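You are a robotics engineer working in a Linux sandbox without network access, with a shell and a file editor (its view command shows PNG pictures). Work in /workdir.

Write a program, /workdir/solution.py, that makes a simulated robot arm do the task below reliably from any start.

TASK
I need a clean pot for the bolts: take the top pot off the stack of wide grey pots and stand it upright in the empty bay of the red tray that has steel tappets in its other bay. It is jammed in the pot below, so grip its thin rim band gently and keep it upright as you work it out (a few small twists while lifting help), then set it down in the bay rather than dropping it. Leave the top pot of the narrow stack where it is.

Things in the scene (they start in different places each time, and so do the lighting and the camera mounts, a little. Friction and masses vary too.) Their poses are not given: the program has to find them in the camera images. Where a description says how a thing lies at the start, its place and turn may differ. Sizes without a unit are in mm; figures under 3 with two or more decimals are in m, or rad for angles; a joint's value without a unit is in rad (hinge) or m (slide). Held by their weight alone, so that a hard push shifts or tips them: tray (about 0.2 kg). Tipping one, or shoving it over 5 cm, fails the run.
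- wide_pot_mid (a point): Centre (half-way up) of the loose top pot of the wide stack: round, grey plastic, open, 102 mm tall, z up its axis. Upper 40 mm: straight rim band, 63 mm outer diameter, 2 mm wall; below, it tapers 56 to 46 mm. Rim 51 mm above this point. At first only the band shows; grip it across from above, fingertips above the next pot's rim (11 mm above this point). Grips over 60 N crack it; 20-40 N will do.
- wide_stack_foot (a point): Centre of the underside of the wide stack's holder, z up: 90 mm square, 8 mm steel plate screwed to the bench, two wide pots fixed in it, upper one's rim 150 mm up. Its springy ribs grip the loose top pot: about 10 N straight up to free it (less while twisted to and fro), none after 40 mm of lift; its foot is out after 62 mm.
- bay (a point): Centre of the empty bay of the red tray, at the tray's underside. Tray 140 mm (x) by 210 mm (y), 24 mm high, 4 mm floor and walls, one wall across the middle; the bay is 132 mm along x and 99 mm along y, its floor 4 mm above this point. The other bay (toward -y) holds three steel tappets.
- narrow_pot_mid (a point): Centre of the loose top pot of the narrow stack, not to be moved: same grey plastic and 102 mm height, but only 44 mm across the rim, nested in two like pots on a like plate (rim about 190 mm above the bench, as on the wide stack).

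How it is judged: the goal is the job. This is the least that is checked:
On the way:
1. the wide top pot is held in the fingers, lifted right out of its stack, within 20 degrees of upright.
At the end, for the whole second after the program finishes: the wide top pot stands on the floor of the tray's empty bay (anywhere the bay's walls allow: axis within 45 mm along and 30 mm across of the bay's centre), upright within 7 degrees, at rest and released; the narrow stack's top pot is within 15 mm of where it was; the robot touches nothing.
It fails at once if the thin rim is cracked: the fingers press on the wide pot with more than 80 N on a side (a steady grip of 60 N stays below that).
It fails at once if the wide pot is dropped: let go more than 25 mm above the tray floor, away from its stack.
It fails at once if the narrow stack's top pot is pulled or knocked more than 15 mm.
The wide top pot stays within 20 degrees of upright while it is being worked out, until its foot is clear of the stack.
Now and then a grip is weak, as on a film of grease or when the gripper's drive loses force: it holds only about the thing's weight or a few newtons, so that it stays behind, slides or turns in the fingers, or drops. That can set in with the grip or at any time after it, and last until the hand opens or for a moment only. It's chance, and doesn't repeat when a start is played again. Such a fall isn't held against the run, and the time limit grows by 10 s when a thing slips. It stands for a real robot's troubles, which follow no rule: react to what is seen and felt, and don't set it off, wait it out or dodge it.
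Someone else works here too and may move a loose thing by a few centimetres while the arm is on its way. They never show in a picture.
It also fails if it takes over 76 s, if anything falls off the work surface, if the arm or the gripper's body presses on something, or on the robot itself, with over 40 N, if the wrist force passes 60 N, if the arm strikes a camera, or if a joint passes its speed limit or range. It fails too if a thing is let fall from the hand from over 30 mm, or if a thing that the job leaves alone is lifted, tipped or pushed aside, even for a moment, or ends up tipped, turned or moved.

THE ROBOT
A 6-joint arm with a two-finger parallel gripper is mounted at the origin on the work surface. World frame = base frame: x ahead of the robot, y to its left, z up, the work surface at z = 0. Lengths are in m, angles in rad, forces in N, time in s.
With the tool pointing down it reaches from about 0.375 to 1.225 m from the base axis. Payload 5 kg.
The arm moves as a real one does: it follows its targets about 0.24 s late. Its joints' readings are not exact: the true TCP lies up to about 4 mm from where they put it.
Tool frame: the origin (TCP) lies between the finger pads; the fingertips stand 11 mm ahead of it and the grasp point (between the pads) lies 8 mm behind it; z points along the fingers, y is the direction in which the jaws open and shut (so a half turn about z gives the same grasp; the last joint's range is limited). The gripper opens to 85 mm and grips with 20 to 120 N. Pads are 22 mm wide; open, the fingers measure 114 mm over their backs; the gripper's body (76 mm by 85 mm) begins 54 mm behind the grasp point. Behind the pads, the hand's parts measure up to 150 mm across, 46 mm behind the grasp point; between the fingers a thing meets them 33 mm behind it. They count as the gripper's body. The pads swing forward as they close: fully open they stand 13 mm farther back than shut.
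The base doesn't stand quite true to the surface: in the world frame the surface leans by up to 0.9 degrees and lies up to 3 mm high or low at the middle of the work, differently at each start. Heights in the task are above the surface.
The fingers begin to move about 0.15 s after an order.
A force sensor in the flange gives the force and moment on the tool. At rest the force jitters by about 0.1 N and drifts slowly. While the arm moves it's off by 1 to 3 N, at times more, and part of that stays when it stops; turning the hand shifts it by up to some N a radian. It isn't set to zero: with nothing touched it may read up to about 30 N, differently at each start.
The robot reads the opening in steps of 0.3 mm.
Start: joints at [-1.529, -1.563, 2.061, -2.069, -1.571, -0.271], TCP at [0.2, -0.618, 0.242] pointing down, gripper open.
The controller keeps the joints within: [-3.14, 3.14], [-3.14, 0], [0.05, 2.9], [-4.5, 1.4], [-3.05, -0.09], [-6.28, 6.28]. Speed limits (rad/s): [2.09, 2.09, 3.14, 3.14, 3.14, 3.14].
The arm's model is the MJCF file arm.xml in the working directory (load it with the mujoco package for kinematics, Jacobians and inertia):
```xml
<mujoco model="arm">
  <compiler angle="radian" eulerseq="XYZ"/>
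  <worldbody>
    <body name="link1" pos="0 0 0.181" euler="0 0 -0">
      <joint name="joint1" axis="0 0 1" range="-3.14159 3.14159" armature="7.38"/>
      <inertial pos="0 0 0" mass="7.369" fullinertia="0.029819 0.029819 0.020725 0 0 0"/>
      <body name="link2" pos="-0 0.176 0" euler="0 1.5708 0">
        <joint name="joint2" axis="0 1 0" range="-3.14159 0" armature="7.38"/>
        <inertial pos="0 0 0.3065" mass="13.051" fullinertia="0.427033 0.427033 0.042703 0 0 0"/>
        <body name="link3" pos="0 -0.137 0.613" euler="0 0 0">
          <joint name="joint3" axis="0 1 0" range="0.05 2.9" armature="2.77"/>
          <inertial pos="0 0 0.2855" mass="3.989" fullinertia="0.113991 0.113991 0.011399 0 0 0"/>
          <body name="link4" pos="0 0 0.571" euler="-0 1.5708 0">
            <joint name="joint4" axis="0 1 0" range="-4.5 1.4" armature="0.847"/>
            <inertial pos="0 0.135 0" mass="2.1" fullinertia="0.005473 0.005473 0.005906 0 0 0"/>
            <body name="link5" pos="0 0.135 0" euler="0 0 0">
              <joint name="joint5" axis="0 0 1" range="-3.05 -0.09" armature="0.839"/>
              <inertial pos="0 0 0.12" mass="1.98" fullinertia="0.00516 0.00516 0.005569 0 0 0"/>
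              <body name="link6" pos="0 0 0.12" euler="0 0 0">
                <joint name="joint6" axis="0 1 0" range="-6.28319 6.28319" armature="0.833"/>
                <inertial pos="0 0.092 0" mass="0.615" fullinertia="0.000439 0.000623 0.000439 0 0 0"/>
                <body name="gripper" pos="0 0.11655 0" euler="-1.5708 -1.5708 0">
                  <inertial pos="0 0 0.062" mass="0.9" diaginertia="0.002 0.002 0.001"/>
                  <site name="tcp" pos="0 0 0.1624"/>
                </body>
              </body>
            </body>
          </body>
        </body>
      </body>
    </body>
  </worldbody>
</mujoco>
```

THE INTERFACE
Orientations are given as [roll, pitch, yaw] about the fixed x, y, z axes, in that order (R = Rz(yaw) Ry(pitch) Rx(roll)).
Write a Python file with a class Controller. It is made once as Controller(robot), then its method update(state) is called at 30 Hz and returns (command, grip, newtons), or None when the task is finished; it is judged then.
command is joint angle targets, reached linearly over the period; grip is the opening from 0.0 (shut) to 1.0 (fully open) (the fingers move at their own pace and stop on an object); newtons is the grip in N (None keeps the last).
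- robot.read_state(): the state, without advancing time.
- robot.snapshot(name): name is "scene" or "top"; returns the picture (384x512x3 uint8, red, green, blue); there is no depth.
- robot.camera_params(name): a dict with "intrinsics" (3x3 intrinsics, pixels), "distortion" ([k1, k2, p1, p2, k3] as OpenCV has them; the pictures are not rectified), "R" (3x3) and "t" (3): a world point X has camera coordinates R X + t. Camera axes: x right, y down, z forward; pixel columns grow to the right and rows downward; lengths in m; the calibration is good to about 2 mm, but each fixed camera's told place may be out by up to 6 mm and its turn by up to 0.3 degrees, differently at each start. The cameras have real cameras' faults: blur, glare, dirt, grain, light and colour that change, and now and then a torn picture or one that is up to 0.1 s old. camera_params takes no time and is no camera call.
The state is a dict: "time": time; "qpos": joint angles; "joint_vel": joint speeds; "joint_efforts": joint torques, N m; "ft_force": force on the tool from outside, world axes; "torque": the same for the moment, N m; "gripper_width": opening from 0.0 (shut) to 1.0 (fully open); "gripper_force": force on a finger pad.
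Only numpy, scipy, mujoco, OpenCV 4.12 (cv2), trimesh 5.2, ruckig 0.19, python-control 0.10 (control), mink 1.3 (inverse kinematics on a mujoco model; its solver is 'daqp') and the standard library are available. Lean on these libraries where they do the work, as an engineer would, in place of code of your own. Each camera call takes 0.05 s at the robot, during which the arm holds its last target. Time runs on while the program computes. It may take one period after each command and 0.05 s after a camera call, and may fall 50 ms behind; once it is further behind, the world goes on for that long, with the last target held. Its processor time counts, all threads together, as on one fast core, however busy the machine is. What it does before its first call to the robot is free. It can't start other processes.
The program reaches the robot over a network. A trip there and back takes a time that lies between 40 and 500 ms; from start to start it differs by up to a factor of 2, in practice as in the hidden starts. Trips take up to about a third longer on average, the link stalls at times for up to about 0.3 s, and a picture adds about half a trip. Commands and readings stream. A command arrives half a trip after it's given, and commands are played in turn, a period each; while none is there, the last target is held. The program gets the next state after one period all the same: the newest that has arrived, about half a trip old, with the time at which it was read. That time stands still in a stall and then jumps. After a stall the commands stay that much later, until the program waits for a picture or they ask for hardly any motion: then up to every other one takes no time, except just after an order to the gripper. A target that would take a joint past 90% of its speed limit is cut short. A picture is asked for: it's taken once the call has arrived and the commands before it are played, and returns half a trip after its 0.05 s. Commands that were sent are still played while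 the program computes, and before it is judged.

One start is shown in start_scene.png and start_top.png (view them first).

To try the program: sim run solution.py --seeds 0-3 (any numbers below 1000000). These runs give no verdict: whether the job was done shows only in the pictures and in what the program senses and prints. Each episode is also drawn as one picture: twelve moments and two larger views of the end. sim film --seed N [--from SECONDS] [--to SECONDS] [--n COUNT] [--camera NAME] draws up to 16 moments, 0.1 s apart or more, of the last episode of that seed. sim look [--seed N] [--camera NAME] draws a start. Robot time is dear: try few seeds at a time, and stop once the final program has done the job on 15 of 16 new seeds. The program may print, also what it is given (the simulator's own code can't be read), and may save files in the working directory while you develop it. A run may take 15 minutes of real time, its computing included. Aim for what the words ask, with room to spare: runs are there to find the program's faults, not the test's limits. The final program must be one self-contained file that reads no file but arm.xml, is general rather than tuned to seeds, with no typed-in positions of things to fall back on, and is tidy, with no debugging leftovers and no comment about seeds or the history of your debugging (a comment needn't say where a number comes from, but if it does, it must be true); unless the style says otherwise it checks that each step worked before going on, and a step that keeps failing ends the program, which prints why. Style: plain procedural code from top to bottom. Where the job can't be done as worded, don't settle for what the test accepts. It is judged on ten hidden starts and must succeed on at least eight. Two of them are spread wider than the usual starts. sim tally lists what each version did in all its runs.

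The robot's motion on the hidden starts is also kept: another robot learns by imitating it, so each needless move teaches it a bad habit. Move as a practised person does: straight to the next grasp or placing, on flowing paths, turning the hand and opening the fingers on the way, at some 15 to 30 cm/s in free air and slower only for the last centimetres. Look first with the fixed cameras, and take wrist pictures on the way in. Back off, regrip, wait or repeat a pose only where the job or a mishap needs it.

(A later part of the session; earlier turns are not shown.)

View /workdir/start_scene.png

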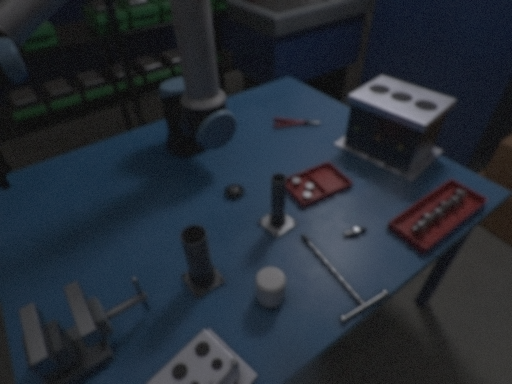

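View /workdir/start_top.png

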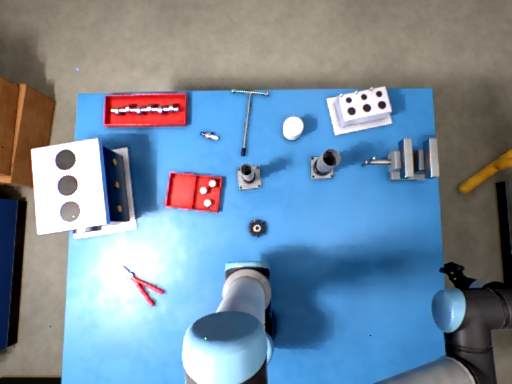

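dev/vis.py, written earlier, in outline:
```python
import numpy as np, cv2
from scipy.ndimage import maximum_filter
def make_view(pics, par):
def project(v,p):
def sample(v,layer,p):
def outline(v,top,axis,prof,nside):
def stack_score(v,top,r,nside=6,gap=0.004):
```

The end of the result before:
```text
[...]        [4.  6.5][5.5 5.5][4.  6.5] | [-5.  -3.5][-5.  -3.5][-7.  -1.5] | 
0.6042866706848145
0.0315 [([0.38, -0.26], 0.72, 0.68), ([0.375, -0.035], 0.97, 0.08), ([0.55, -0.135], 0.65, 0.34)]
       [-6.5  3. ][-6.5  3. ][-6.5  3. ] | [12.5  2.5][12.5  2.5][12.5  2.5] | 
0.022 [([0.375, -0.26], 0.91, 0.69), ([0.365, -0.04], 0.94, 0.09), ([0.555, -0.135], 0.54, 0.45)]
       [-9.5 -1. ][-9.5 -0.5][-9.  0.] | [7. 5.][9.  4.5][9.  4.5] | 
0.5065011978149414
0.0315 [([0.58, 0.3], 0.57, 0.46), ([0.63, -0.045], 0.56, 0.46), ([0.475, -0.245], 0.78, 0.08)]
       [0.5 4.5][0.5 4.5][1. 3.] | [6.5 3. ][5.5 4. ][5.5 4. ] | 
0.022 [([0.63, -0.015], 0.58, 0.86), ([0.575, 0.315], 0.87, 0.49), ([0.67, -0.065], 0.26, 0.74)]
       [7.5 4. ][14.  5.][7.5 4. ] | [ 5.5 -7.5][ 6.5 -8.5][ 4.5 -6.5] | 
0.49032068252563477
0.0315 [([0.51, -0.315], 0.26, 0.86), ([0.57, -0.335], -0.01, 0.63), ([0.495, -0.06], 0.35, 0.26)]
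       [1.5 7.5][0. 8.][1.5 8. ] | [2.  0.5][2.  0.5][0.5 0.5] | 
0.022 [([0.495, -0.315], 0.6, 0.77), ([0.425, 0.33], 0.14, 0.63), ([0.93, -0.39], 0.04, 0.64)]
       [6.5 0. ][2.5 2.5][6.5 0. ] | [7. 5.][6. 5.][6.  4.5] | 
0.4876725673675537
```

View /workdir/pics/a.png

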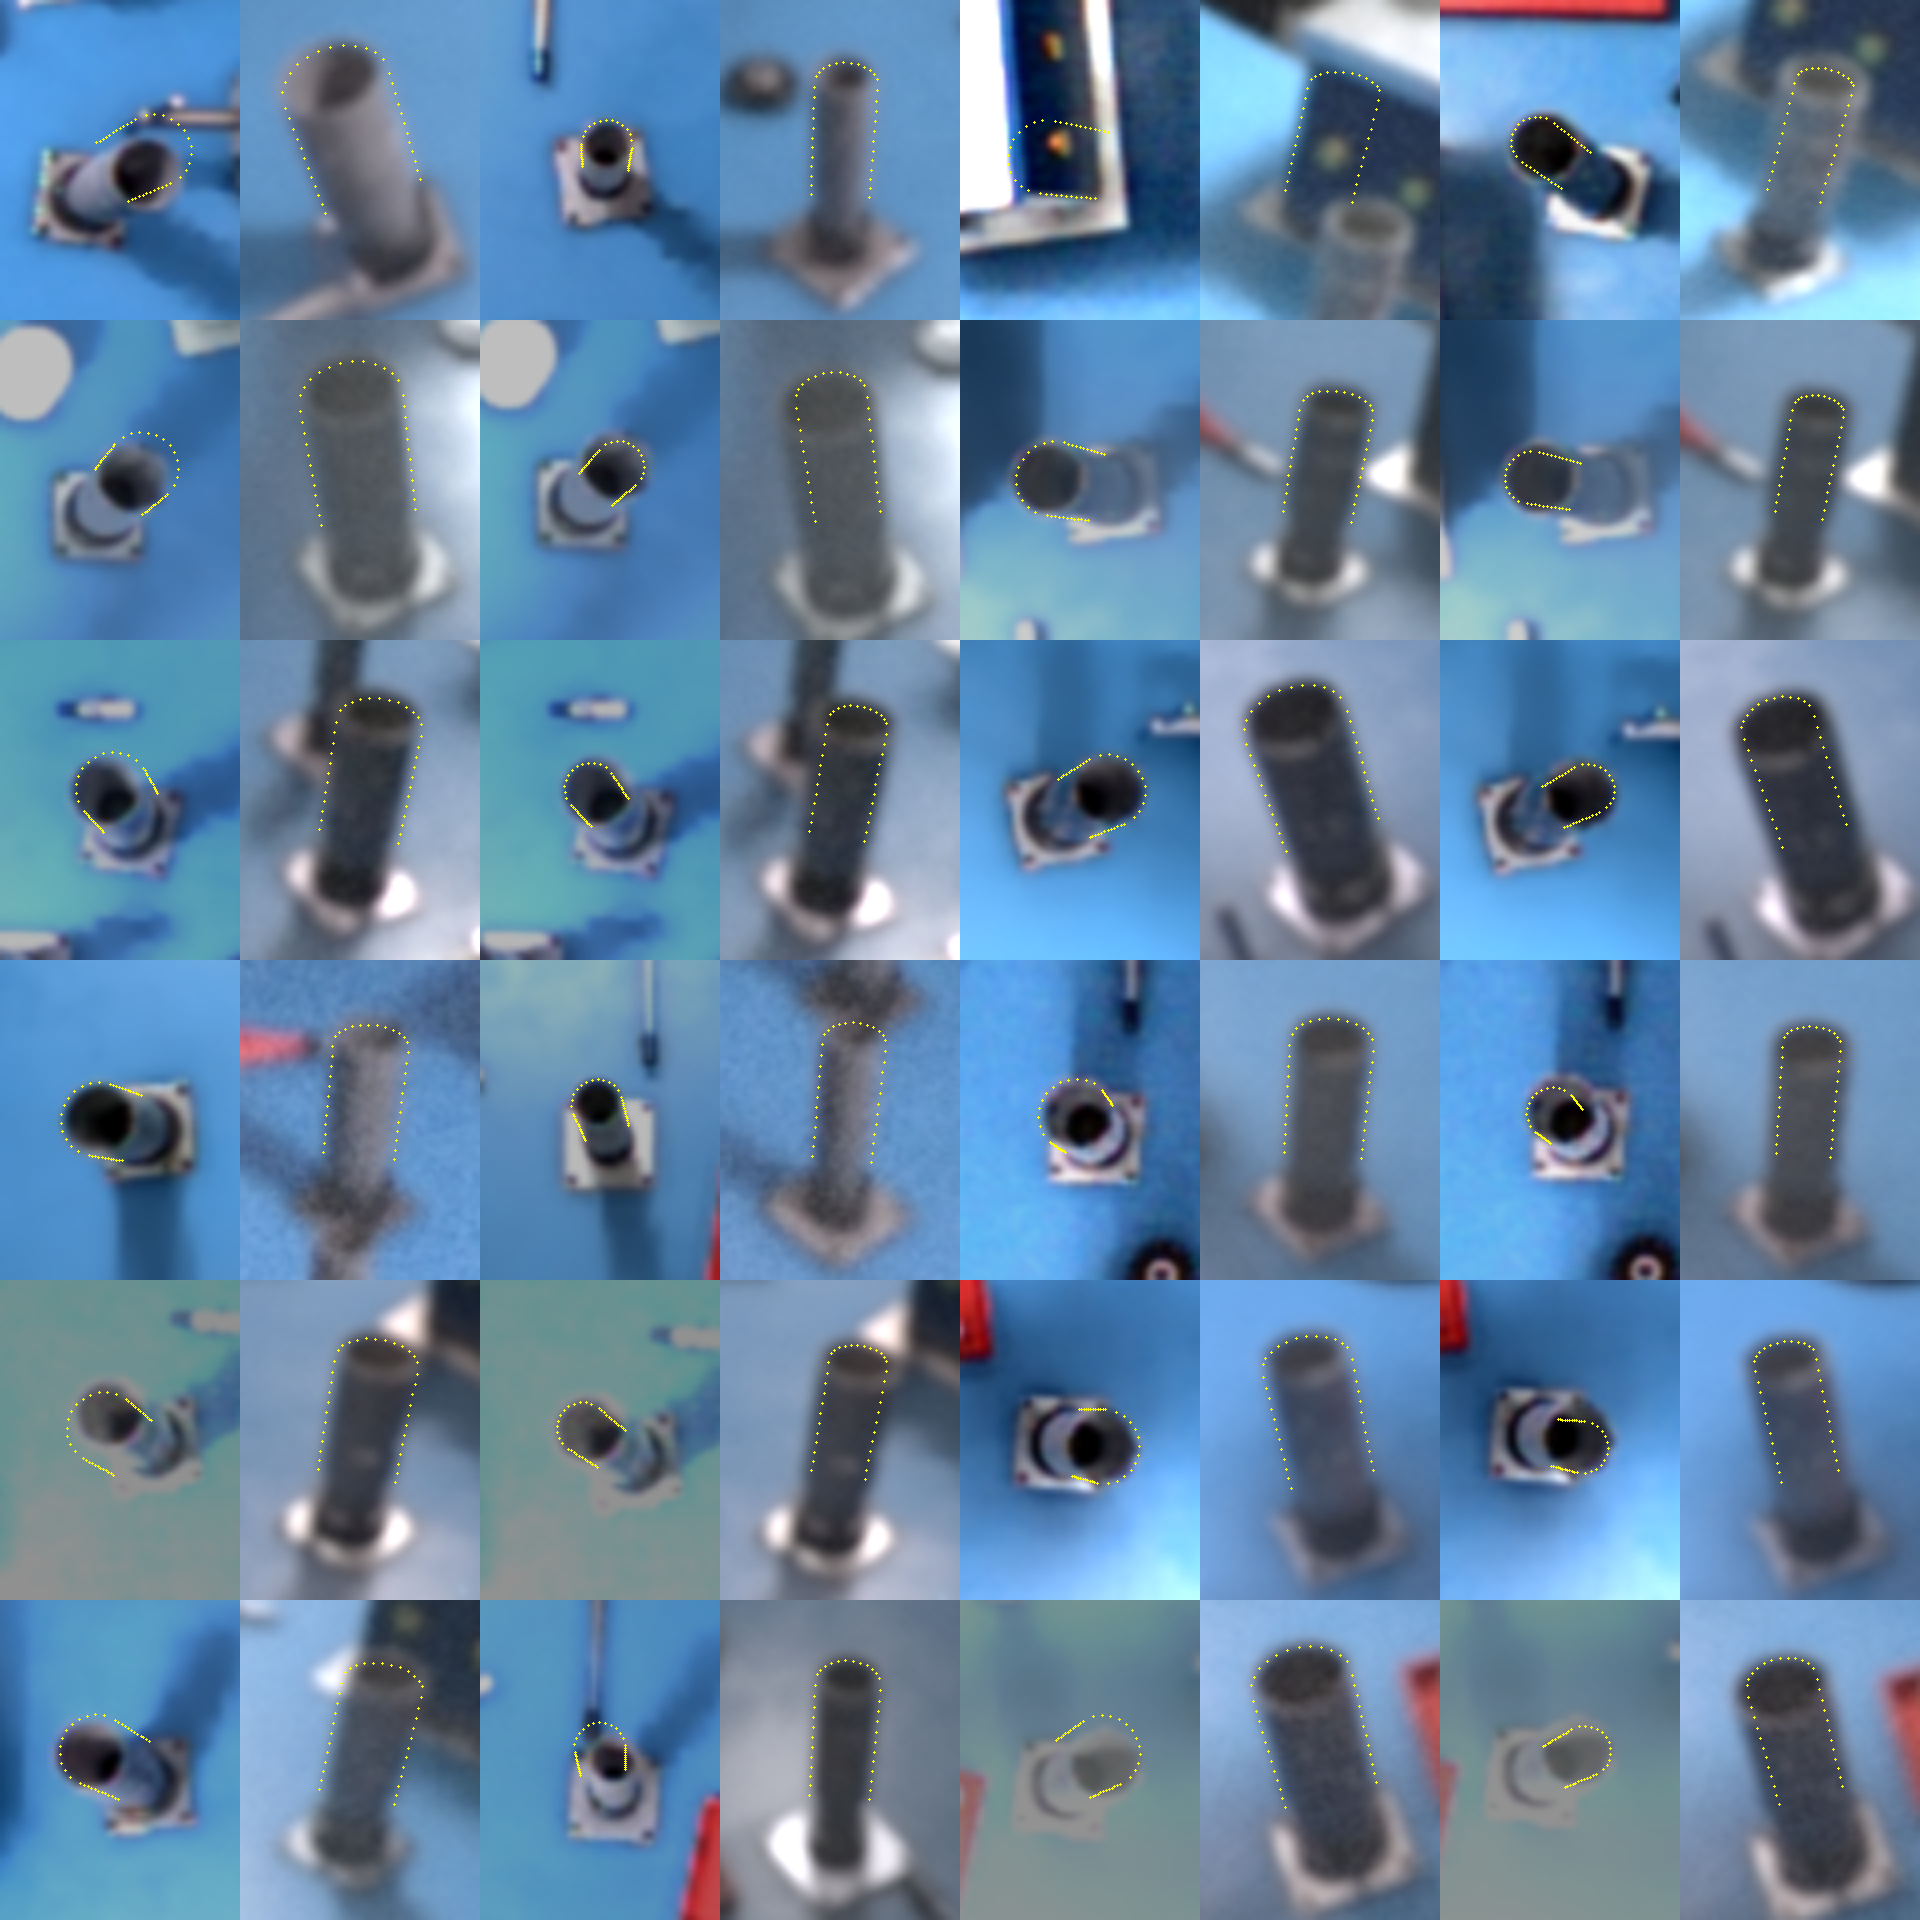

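```bash
cd /workdir; cat > dev/v2.py <<'E'
import sys;sys.path.insert(0,'dev')
from vis import *
import pickle,glob,time
fs=sorted(glob.glob('data/c*.pkl'));D=[pickle.load(open(f,'rb')) for f in fs]
W=[(.56,-.405),(.625,.33),(.585,-.245),(.455,.32),(.59,.12),(.535,-.355),(.42,.24),(.53,.07),(.578,.23),(.375,-.258),(.58,.305),(.51,-.31)]
tiles=[]
for d,w in zip(D,W):
    p=d['top_p'];v=make_view(d['top'],p); m=project(v,np.r_[w,0.11]).astype(int)
    im=np.mean(d['top'],0)[m[1]-25:m[1]+25,m[0]-27:m[0]+27]
    z=lambda a:cv2.resize(a.astype('f4'),None,fx=6,fy=6,interpolation=cv2.INTER_CUBIC).clip(0,255).astype('u1')
    g=lambda a:np.dstack([(a-a.min())/np.ptp(a)*255]*3)
    tiles+=[z(im),z(g(im[...,1])),z(g(np.log((im[...,2]+20)/(im[...,0]+20))))]
cv2.imwrite('pics/a.png',np.vstack([np.hstack(tiles[i:i+6]) for i in range(0,len(tiles),6)])[:,:,::-1])
for d in D:
    print([[ (np.abs(d[n][k].astype(float)-np.median(d[n],0)).mean()).round(1).item() for k in range(3)] for n in('top','scene')],[[np.round(cv2.phaseCorrelate(d[n][0][...,1].astype('f4'),d[n][k][...,1].astype('f4'))[0],2).tolist() for k in (1,2)] for n in('top','scene')])
E
python dev/v2.py
```

View /workdir/pics/a.png

```text
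[[0.9, 1.0, 0.9], [1.2, 3.9, 1.7]] [[[0.01, 0.0], [-0.0, -0.0]], [[-0.01, -0.01], [-0.02, 0.0]]]
[[3.4, 4.9, 3.6], [2.6, 1.1, 3.3]] [[[-0.01, 0.01], [0.01, 0.02]], [[0.0, 0.0], [0.0, 0.02]]]
[[0.3, 0.3, 1.3], [2.1, 1.8, 1.8]] [[[-0.0, 0.0], [-0.01, -0.01]], [[-0.01, -0.01], [-0.0, -0.01]]]
[[1.5, 0.0, 4.8], [2.1, 3.6, 4.4]] [[[-0.0, 0.0], [-0.0, -0.0]], [[0.0, 0.0], [0.0, -0.01]]]
[[2.6, 0.0, 1.6], [2.0, 1.6, 3.3]] [[[-0.0, -0.0], [-0.0, -0.0]], [[0.02, 0.01], [0.0, -0.0]]]
[[1.0, 3.1, 6.6], [2.9, 4.2, 1.9]] [[[-0.01, -0.0], [0.01, 0.0]], [[-0.02, 0.01], [-0.02, -0.02]]]
[[0.7, 0.6, 0.7], [2.0, 2.0, 2.0]] [[[-0.0, -0.0], [-0.0, 0.0]], [[-0.01, 0.03], [0.01, 0.0]]]
[[4.0, 3.9, 6.9], [1.6, 4.8, 1.1]] [[[0.02, 0.02], [0.03, -0.01]], [[-0.02, 0.01], [0.0, 0.01]]]
[[5.1, 6.0, 5.1], [2.0, 0.9, 4.3]] [[[-0.0, -0.03], [0.01, -0.01]], [[0.02, 0.0], [-0.0, -0.01]]]
[[2.3, 3.3, 5.4], [1.1, 1.1, 1.1]] [[[-0.0, 0.01], [-0.0, -0.01]], [[-0.02, -0.0], [-0.01, -0.01]]]
[[0.9, 1.0, 6.5], [1.6, 1.6, 1.6]] [[[-0.0, -0.0], [0.01, 0.01]], [[0.0, -0.0], [0.0, -0.02]]]
[[5.0, 21.0, 3.7], [1.7, 1.7, 2.7]] [[[0.01, 0.04], [0.02, -0.02]], [[-0.0, 0.0], [0.01, -0.02]]]
```

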